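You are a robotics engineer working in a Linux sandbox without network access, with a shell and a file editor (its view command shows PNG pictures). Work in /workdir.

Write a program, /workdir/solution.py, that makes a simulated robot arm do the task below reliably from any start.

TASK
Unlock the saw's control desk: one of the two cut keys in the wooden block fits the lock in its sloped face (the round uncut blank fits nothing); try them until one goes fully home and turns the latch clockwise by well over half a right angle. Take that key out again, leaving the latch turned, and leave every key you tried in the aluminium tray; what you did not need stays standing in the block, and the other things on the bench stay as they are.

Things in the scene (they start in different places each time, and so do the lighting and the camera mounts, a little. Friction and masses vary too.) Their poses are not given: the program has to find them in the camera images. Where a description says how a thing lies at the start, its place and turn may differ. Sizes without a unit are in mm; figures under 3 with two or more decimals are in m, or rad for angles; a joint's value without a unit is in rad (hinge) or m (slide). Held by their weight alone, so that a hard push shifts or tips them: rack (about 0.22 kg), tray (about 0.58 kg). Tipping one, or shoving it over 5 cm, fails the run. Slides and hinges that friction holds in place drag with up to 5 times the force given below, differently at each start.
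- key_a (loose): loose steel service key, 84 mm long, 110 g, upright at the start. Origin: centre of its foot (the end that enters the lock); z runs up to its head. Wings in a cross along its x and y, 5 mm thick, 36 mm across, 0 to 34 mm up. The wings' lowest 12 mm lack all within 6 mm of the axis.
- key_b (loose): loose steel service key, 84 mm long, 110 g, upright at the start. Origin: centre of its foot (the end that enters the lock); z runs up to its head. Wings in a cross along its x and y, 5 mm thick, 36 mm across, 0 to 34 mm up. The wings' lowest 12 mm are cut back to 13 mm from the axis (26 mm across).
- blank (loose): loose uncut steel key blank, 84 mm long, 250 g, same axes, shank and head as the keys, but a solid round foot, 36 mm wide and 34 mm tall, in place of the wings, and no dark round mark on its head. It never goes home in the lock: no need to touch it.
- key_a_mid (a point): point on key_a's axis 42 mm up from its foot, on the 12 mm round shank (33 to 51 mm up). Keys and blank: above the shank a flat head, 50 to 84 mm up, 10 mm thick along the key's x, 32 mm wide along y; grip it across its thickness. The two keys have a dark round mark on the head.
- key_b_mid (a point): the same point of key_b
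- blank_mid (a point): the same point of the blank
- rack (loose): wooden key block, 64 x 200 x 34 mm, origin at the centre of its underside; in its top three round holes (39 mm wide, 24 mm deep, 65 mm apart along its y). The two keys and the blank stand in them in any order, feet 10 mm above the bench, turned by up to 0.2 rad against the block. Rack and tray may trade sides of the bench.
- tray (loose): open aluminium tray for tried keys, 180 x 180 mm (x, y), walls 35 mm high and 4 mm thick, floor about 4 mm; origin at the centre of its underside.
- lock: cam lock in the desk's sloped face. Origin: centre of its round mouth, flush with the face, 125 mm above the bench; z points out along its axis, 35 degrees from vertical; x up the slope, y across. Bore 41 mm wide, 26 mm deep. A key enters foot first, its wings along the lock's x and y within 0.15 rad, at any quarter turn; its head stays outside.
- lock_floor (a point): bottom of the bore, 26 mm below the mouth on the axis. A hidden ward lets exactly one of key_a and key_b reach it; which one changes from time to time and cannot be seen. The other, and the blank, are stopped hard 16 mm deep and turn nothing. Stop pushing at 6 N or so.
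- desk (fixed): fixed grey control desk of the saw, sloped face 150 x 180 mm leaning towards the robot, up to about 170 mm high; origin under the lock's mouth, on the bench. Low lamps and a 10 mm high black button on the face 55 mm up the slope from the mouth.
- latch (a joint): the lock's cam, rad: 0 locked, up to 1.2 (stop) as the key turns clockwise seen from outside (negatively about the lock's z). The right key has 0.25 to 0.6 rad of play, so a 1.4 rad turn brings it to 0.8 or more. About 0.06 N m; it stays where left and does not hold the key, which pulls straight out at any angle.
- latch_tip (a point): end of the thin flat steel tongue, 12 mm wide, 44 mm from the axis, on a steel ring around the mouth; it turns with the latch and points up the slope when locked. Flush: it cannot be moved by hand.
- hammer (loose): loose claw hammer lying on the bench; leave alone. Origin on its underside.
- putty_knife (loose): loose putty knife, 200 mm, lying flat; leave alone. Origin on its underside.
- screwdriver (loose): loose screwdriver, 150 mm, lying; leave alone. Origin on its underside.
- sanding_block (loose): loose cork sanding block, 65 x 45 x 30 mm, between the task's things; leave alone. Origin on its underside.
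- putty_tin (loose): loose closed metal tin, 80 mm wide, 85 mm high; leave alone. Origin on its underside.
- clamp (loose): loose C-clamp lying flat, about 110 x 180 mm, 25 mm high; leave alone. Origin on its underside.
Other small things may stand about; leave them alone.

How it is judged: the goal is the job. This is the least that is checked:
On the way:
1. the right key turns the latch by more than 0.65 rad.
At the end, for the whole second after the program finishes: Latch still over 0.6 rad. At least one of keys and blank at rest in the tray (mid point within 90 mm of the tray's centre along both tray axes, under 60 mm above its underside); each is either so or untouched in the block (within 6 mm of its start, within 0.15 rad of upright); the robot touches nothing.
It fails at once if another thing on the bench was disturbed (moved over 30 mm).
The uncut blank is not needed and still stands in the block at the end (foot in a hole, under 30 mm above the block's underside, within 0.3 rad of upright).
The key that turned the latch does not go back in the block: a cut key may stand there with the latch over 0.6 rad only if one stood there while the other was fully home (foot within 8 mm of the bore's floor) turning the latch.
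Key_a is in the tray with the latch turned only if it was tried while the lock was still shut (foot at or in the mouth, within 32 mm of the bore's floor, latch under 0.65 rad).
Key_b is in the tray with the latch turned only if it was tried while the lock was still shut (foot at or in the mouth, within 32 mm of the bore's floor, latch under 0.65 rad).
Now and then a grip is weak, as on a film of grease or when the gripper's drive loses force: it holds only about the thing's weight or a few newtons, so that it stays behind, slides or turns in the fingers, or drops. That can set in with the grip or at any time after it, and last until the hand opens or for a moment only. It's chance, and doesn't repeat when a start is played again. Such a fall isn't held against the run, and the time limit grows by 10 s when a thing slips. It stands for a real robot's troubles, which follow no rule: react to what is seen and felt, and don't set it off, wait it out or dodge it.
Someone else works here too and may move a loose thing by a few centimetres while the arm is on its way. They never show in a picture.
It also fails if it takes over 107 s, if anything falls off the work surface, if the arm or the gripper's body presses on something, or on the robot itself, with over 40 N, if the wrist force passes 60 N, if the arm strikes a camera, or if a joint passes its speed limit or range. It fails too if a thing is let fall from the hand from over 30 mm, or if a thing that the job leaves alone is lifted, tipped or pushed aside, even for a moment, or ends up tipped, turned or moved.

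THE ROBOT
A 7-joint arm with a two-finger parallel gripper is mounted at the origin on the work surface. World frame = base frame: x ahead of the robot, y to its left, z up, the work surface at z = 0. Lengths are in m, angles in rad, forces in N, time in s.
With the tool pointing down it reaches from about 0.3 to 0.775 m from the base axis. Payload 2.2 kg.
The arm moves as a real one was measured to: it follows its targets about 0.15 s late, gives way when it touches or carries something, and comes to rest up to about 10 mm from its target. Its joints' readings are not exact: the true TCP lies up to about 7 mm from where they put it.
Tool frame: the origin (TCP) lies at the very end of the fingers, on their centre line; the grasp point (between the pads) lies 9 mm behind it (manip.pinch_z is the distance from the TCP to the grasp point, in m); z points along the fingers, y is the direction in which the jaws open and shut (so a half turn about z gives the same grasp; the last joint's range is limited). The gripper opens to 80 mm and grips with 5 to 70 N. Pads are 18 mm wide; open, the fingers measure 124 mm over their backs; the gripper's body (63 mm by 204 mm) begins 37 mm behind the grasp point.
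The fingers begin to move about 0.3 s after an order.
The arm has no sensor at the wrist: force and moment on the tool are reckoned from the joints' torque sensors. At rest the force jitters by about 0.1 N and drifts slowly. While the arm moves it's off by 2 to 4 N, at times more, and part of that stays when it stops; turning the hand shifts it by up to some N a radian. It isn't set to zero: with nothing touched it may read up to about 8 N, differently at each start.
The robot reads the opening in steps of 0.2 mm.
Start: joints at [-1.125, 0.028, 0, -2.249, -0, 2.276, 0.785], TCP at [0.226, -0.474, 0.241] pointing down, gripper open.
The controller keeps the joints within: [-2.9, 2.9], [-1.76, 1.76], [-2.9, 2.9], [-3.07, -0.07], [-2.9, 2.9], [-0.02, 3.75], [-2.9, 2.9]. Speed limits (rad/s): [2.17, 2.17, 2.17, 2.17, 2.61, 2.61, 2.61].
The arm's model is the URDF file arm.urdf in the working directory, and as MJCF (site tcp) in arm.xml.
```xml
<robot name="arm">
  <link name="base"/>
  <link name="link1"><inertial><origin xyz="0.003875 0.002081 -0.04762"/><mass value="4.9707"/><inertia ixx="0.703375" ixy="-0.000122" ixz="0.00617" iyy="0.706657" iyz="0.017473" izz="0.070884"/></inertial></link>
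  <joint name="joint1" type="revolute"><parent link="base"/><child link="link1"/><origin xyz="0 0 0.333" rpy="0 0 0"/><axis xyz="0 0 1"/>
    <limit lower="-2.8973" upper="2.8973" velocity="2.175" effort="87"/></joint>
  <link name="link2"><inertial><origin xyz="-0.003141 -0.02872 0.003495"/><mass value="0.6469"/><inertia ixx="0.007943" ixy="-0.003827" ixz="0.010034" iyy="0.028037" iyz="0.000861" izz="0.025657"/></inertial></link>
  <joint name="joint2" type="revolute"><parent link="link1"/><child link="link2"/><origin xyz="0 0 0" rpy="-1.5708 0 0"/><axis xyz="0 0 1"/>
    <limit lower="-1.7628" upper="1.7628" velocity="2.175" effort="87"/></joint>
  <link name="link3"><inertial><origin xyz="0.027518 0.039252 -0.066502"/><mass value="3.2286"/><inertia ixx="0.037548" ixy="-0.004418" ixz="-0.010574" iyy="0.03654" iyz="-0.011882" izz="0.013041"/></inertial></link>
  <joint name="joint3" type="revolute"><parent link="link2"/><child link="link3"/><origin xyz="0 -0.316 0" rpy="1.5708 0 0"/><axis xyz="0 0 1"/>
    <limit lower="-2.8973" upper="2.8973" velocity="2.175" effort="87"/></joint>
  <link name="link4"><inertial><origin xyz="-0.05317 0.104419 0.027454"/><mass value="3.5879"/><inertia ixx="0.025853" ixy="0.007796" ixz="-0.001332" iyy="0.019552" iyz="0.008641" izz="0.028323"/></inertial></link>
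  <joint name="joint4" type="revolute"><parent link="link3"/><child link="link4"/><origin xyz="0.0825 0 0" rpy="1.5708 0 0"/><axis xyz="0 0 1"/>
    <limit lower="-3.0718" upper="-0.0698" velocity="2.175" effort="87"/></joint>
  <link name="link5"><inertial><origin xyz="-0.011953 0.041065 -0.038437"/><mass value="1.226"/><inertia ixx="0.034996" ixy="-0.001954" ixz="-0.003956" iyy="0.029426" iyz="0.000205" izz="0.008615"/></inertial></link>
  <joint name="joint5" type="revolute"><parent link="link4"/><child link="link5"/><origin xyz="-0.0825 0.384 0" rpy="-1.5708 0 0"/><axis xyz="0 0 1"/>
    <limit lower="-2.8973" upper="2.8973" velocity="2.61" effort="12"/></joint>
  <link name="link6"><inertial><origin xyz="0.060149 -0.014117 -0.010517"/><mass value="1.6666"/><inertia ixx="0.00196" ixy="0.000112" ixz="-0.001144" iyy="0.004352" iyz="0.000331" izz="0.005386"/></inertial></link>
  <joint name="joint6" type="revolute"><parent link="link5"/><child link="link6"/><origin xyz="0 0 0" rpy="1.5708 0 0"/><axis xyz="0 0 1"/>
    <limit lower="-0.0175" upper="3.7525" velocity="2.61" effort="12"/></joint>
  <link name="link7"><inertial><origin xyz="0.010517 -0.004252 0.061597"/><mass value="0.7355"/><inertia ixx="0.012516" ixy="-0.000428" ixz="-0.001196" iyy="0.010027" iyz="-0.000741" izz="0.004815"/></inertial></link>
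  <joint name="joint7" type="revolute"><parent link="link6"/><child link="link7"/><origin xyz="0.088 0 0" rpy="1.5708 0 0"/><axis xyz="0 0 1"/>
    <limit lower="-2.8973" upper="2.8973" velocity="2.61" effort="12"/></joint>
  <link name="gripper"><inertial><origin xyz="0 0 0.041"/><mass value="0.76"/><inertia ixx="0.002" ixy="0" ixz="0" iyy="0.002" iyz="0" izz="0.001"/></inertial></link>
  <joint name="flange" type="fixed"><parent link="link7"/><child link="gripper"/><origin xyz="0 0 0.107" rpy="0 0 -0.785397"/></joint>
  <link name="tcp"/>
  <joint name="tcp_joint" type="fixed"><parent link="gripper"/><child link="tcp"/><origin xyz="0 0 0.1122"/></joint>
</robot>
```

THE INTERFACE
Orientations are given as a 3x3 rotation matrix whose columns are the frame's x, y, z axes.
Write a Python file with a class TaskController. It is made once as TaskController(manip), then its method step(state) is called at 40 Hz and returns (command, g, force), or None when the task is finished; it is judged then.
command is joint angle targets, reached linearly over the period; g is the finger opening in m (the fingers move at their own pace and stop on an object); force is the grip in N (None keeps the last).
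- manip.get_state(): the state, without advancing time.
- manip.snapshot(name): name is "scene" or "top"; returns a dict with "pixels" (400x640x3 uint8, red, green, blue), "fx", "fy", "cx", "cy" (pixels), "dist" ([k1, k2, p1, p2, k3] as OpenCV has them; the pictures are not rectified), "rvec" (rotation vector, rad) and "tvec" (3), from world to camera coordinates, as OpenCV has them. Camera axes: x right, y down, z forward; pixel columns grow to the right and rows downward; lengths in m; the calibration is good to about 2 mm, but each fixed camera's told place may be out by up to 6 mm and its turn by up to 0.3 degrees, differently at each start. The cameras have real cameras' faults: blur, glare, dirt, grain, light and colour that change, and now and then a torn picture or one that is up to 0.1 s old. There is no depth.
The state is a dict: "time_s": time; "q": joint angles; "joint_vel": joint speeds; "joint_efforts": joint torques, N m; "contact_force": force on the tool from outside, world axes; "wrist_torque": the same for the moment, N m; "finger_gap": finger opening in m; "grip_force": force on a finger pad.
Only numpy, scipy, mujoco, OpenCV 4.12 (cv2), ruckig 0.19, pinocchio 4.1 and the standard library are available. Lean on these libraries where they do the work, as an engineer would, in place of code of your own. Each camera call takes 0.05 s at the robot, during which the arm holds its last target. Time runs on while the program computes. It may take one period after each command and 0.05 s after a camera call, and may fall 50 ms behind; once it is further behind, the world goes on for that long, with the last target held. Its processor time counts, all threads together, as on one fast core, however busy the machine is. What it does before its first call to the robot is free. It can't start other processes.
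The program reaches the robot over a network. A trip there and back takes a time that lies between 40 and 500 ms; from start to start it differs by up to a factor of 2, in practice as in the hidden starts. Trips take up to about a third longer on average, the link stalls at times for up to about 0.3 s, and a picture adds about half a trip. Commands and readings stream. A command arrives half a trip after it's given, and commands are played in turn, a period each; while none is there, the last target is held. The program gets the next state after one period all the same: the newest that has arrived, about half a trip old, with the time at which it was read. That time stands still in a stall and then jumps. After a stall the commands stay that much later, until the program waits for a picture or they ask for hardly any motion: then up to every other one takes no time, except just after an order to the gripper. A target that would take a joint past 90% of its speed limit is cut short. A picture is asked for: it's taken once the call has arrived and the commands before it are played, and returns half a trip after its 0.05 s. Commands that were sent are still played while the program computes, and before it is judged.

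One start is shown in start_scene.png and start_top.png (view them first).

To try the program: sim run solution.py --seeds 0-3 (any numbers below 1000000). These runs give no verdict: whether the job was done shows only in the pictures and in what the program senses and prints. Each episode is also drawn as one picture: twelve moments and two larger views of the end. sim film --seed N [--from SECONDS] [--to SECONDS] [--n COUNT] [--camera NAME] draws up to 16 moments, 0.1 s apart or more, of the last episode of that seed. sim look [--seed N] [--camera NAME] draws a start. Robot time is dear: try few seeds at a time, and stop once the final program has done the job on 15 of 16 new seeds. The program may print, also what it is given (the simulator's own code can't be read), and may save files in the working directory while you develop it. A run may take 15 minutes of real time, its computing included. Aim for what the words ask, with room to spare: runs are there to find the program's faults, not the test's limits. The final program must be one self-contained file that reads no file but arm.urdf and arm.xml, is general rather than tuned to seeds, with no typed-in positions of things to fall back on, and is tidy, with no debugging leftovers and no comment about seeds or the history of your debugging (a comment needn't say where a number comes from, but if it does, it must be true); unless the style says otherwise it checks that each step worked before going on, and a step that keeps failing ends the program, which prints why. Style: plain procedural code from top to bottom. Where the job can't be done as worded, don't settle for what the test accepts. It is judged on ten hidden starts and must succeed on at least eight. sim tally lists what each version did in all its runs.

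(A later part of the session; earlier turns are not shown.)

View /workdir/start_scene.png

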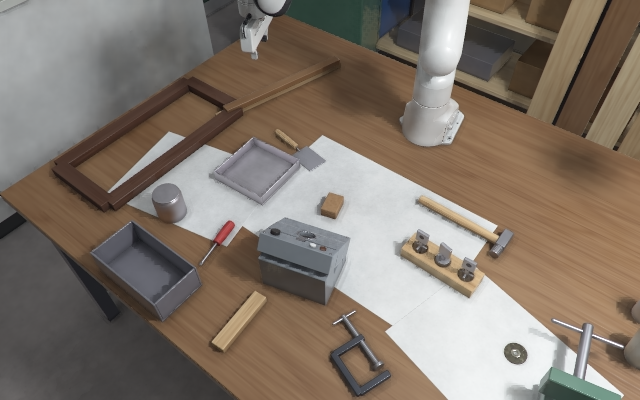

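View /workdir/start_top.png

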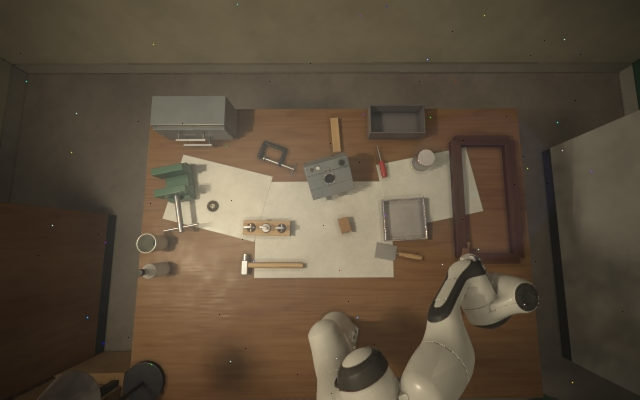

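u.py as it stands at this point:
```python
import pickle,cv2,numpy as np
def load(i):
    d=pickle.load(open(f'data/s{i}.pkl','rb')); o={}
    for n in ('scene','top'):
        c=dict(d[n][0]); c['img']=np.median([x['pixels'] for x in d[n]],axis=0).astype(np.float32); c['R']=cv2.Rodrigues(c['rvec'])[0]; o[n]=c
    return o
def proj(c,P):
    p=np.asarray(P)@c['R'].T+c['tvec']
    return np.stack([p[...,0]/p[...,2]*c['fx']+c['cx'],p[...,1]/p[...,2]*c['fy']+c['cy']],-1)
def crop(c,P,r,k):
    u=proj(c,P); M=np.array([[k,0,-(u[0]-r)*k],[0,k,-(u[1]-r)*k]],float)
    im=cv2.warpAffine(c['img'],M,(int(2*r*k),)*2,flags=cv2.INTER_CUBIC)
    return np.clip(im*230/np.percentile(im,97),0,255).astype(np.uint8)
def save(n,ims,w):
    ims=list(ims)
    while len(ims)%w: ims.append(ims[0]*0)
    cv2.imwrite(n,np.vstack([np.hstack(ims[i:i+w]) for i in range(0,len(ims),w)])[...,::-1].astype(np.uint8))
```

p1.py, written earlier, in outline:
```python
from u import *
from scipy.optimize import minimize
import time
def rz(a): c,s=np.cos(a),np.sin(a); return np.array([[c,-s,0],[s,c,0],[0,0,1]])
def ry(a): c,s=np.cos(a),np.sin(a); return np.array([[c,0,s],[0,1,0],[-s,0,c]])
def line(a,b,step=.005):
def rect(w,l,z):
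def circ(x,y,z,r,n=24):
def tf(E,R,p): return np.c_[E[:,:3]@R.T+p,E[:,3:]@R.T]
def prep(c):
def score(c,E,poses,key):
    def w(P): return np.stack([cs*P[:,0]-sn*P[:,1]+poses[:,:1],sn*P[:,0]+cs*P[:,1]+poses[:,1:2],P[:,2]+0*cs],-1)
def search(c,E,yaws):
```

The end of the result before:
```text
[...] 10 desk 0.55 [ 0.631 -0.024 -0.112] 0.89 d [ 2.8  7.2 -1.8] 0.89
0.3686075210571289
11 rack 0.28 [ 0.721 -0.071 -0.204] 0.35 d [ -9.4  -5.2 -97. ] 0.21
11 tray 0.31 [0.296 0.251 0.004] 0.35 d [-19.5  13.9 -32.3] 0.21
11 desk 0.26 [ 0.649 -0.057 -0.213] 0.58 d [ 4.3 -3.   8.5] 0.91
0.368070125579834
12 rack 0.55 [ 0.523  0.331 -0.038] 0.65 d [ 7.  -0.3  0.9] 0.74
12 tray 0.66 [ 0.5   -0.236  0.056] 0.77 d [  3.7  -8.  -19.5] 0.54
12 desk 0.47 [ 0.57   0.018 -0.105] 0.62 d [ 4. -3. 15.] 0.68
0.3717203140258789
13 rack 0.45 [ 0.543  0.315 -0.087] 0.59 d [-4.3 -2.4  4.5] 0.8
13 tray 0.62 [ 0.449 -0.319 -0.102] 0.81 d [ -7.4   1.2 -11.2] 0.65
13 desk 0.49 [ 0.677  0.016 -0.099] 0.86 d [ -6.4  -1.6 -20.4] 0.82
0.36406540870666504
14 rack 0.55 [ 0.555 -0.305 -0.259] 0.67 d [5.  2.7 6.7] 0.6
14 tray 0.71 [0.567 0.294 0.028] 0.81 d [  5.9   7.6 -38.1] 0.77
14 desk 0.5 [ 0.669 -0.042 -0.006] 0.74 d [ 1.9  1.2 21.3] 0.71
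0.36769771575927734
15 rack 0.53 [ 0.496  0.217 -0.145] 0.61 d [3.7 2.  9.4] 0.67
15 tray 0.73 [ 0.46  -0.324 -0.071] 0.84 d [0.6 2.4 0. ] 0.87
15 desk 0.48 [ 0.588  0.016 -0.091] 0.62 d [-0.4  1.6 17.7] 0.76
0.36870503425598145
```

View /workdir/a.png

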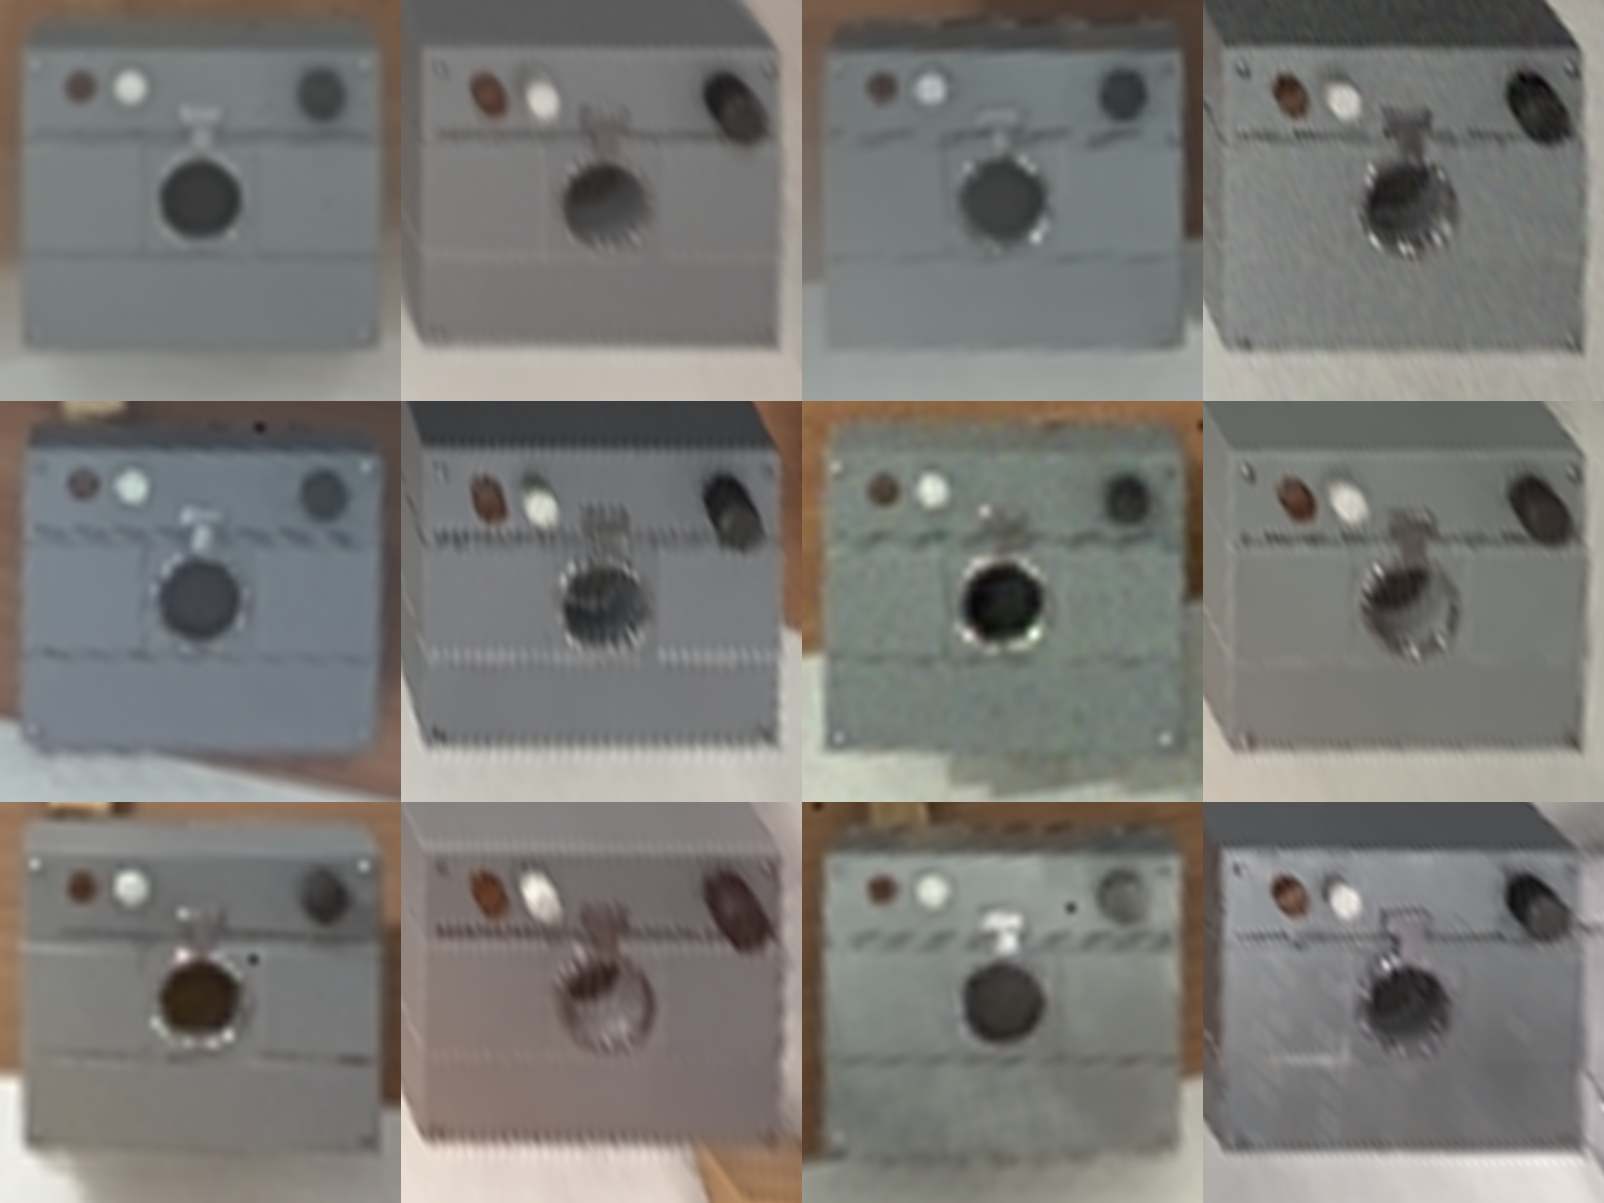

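```bash
cd /workdir; python -c "
from u import *
d=pickle.load(open('data/s11.pkl','rb'))
save('a.png',[x['pixels'] for x in d['top']+d['scene']],3)
for i in range(16):
  d=pickle.load(open(f'data/s{i}.pkl','rb')); print(i,[int(x['pixels'][150:280,200:450].mean()) for x in d['top']+d['scene']], d['state']['q'].round(4))
"
cat > e1.py <<'E'
import numpy as np, pickle, sys, mujoco, cv2
sys.path.insert(0,'/workdir')
from p1 import *
from scipy.spatial.transform import Rotation as Rot, Slerp
M=mujoco.MjModel.from_xml_path('/workdir/arm.xml'); D=mujoco.MjData(M)
def fk(q):
    D.qpos[:]=q; mujoco.mj_kinematics(M,D); mujoco.mj_comPos(M,D); return D.site_xpos[0].copy(),D.site_xmat[0].reshape(3,3).copy()
def ik(p,R,q):
    q=q.copy(); J=np.zeros((6,7))
    for _ in range(8):
        a,b=fk(q); mujoco.mj_jacSite(M,D,J[:3],J[3:],0); e=np.r_[p-a,cv2.Rodrigues(R@b.T)[0].ravel()]
        Ji=np.linalg.pinv(J); n=np.zeros(7); n[2]=-q[2]*.3; q+=Ji@e+(np.eye(7)-Ji@J)@n*(_<5)
    return q
DOWN=np.diag([1.,-1,-1])
class TaskController:
    def __init__(s,m): s.m=m; s.st=m.get_state(); s.q=s.st['q'].copy(); s.g=.08; s.f=60; s.log=[]; s.pics=[]; s.tag=''; s.gen=s.run()
    def step(s,st):
        s.st=st
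        try: next(s.gen)
        except StopIteration:
            pickle.dump((s.log,s.pics),open('/workdir/data/e1.pkl','wb')); return None
        s.log.append((dict(st),s.q.copy(),s.g,s.tag)); return s.q,s.g,s.f
    def move(s,p,R,T):
        a,b=fk(s.q); w=cv2.Rodrigues(R@b.T)[0].ravel(); n=int(T*40)
        for i in range(1,n+1):
            t=i/n; t=t**3*(10-15*t+6*t*t); s.q=ik(a+t*(p-a),cv2.Rodrigues(w*t)[0]@b,s.q); yield
    def wait(s,T):
        for i in range(int(T*40)): yield
    def snap(s,tag):
        o={}
        for n in ('scene','top'):
            c=s.m.snapshot(n); c['img']=c['pixels'].astype(np.float32); c['R']=cv2.Rodrigues(c['rvec'])[0]; o[n]=c
        st=s.m.get_state(); s.pics.append((tag,st,o)); a,b=fk(s.q); c,d=fk(st['q'])
        print(tag,st['time_s'],'err',((c-a)*1000).round(1),cv2.Rodrigues(d@b.T)[0].ravel().round(3),'F',st['contact_force'].round(1),st['wrist_torque'].round(2),st['finger_gap'],st['grip_force']); return o
    def run(s):
        o=s.snap('start'); r={}
        for c in o.values(): prep(c)
        for n,E in (('rack',RACK),('desk',DESK),('tray',TRAY)):
            sc,p=search(o['top'],E,np.arange(-.6,.61,.06)); pt,st=refine(o['top'],E,p,.009); ps,ss=refine(o['scene'],E,pt,.012); r[n]=(pt+ps)/2
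        k=np.r_[r['rack'][:2],0]+rz(r['rack'][2])@[0,-.065,0]; R=rz(r['rack'][2]+np.pi/2*np.sign(k[1]))@DOWN
        R=rz(r['rack'][2]+np.pi/2)@DOWN
        yield from s.move(np.array([.45,-.1,.3]),rz(.3)@DOWN,1.5)
        yield from s.move(k+[0,0,.15],R,1.8); yield from s.wait(1); s.snap('above')
        yield from s.move(k+[0,0,.068],R,1); yield from s.wait(1); s.snap('around')
        s.tag='close'; s.g=0; yield from s.wait(1.5); s.snap('closed'); s.tag=''
        yield from s.move(k+[0,0,.12],R,1); yield from s.wait(.5); s.snap('lifted')
        yield from s.move(k+[0,0,.27],R,1)
        L=rz(r['desk'][2])@SL; m=np.r_[r['desk'][:2],.125]; R=L@DOWN
        yield from s.move(m+L@[0,0,.12],R,2); yield from s.wait(.5); s.snap('far')
        yield from s.move(m+L@[0,0,.058+.02],R,1); yield from s.wait(1); s.snap('hover')
        s.tag='steps'
        for d in ([.004,0],[.008,0],[.004,0],[0,0],[0,.004],[0,.008],[0,.004],[0,0]):
            yield from s.move(m+L@[*d,.078],R,.2); yield from s.wait(.6)
        s.tag='press'
        yield from s.move(m+L@[-.035,0,.078],R,.8)
        yield from s.move(m+L@[-.035,0,.040],R,3); yield from s.wait(.5); s.snap('press')
        yield from s.move(m+L@[-.035,0.015,.040],R,1.5)
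        yield from s.move(m+L@[-.035,0.015,.078],R,1.5); yield from s.wait(.5)
        s.tag=''
        yield from s.move(m+L@[0,0,.078],L@rz(np.pi/2)@DOWN,1.5); yield from s.wait(1); s.snap('hover90')
E
sim run e1.py --seeds 0
```

View /workdir/a.png

```text
0 [180, 180, 180, 163, 162, 162] [-1.1251e+00  2.6600e-02  1.0000e-04 -2.2507e+00  0.0000e+00  2.2760e+00
  7.8540e-01]
1 [138, 138, 138, 164, 161, 164] [-1.1251e+00  2.6600e-02  1.0000e-04 -2.2507e+00  0.0000e+00  2.2760e+00
  7.8540e-01]
2 [109, 108, 109, 149, 150, 151] [-1.1251e+00  2.6600e-02  1.0000e-04 -2.2507e+00  0.0000e+00  2.2760e+00
  7.8540e-01]
3 [172, 172, 172, 164, 164, 164] [-1.1251e+00  2.6600e-02  1.0000e-04 -2.2507e+00 -0.0000e+00  2.2760e+00
  7.8540e-01]
4 [142, 141, 140, 156, 156, 160] [-1.1251e+00  2.6600e-02  1.0000e-04 -2.2507e+00 -0.0000e+00  2.2760e+00
  7.8540e-01]
5 [172, 172, 172, 156, 156, 156] [-1.1251e+00  2.6600e-02  1.0000e-04 -2.2507e+00 -0.0000e+00  2.2760e+00
  7.8540e-01]
6 [126, 125, 126, 150, 150, 150] [-1.1251e+00  2.6600e-02  1.0000e-04 -2.2507e+00 -0.0000e+00  2.2760e+00
  7.8540e-01]
7 [159, 159, 159, 144, 144, 144] [-1.1251e+00  2.6600e-02  1.0000e-04 -2.2507e+00 -0.0000e+00  2.2760e+00
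  7.8540e-01]
8 [76, 79, 82, 182, 182, 182] [-1.1251e+00  2.6600e-02  1.0000e-04 -2.2507e+00 -0.0000e+00  2.2760e+00
  7.8540e-01]
9 [218, 218, 218, 171, 171, 171] [-1.1251e+00  2.6600e-02  1.0000e-04 -2.2507e+00 -0.0000e+00  2.2760e+00
  7.8540e-01]
10 [181, 181, 181, 145, 145, 145] [-1.1251e+00  2.6600e-02  1.0000e-04 -2.2507e+00 -0.0000e+00  2.2760e+00
  7.8540e-01]
11 [230, 228, 230, 134, 134, 134] [-1.1251e+00  2.6600e-02  1.0000e-04 -2.2507e+00 -0.0000e+00  2.2760e+00
  7.8540e-01]
12 [176, 176, 176, 162, 163, 162] [-1.1251e+00  2.6600e-02  1.0000e-04 -2.2507e+00  0.0000e+00  2.2760e+00
  7.8540e-01]
13 [134, 134, 134, 168, 168, 168] [-1.1251e+00  2.6600e-02  1.0000e-04 -2.2507e+00  0.0000e+00  2.2760e+00
  7.8540e-01]
14 [138, 156, 153, 166, 165, 151] [-1.1251e+00  2.6600e-02  1.0000e-04 -2.2507e+00 -0.0000e+00  2.2760e+00
  7.8540e-01]
15 [163, 163, 163, 134, 135, 136] [-1.1251e+00  2.6600e-02  1.0000e-04 -2.2507e+00  0.0000e+00  2.2760e+00
  7.8540e-01]
seed 0: stopped at 36.42 s: the program stopped with an error, or used up its computing time (36.42 s, 0.44 s of it while the program computed)
  peaks (forces smoothed over 0.04 s; joint_speed as a share of its limit): {'wrist_N': 17.8, 'joint_speed': 0.83}
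  printed:
    Traceback (most recent call last):
      File "/workdir/e1.py", line 19, in step
        try: next(s.gen)
             ~~~~^^^^^^^
    StopIteration
    
    During handling of the above exception, another exception occurred:
    
    Traceback (most recent call last):
      File "/workdir/e1.py", line 21, in step
        pickle.dump((s.log,s.pics),open('/workdir/data/e1.pkl','wb')); return None
        ~~~~~~~~~~~^^^^^^^^^^^^^^^^^^^^^^^^^^^^^^^^^^^^^^^^^^^^^^^^^^
    OSError: [Errno 27] File too large
    start 0.425 err [ 0. -0. -0.] [0. 0. 0.] F [ 1.5  0.8 -1.5] [ 0.12 -0.18  0.02] 0.080432 0.0
    above 5.6667 err [-4.6 -3.   1.3] [-0.004  0.012 -0.016] F [-2.  -7.1 -2.9] [-1.22  0.18  0.38] 0.08008 0.0
    around 8.1583 err [-4.7 -2.6  1.8] [-0.003  0.017 -0.017] F [-2.6 -5.6 -3. ] [-0.96  0.29  0.29] 0.08008 0.0
    closed 10.1583 err [-3.2 -1.8  1.6] [-0.002  0.015 -0.016] F [-1.8 -6.9 -2.8] [-1.19  0.2   0.36] 0.00968 59.23919320106506
    lifted 12.15 err [ 2.6  1.7 -4.4] [ 0.009 -0.004 -0.015] F [-2.4 -6.4 -4.8] [-1.12  0.25  0.32] 0.00968 59.239659905433655
    far 16.15 err [-5.9 -2.4 -2.1] [-0.022  0.02  -0.007] F [-2.  -0.5 -6.1] [-0.01  1.79  0.02] 0.00968 59.239819049835205
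    hover 18.6667 err [-5.1 -3.2 -2. ] [-0.029  0.017 -0.012] F [-3.3 -2.3 -6.8] [-0.26  2.05 -0.16] 0.00968 59.240010380744934
    press 29.8583 err [-12.9  -1.2  12.4] [-0.025 -0.007 -0.006] F [-15.1   0.1   8.7] [-0.12  2.51 -0.08] 0.00968 59.253530502319336
    hover90 36.35 err [-1.2 -0.5 -6.8] [-0.015  0.01  -0.017] F [-2.3 -5.8 -5.7] [-0.83  1.67 -0.33] 0.00968 59.24046814441681
seed 0 drawn, picture: /workdir/pics/film_17_0.png
1 run
```

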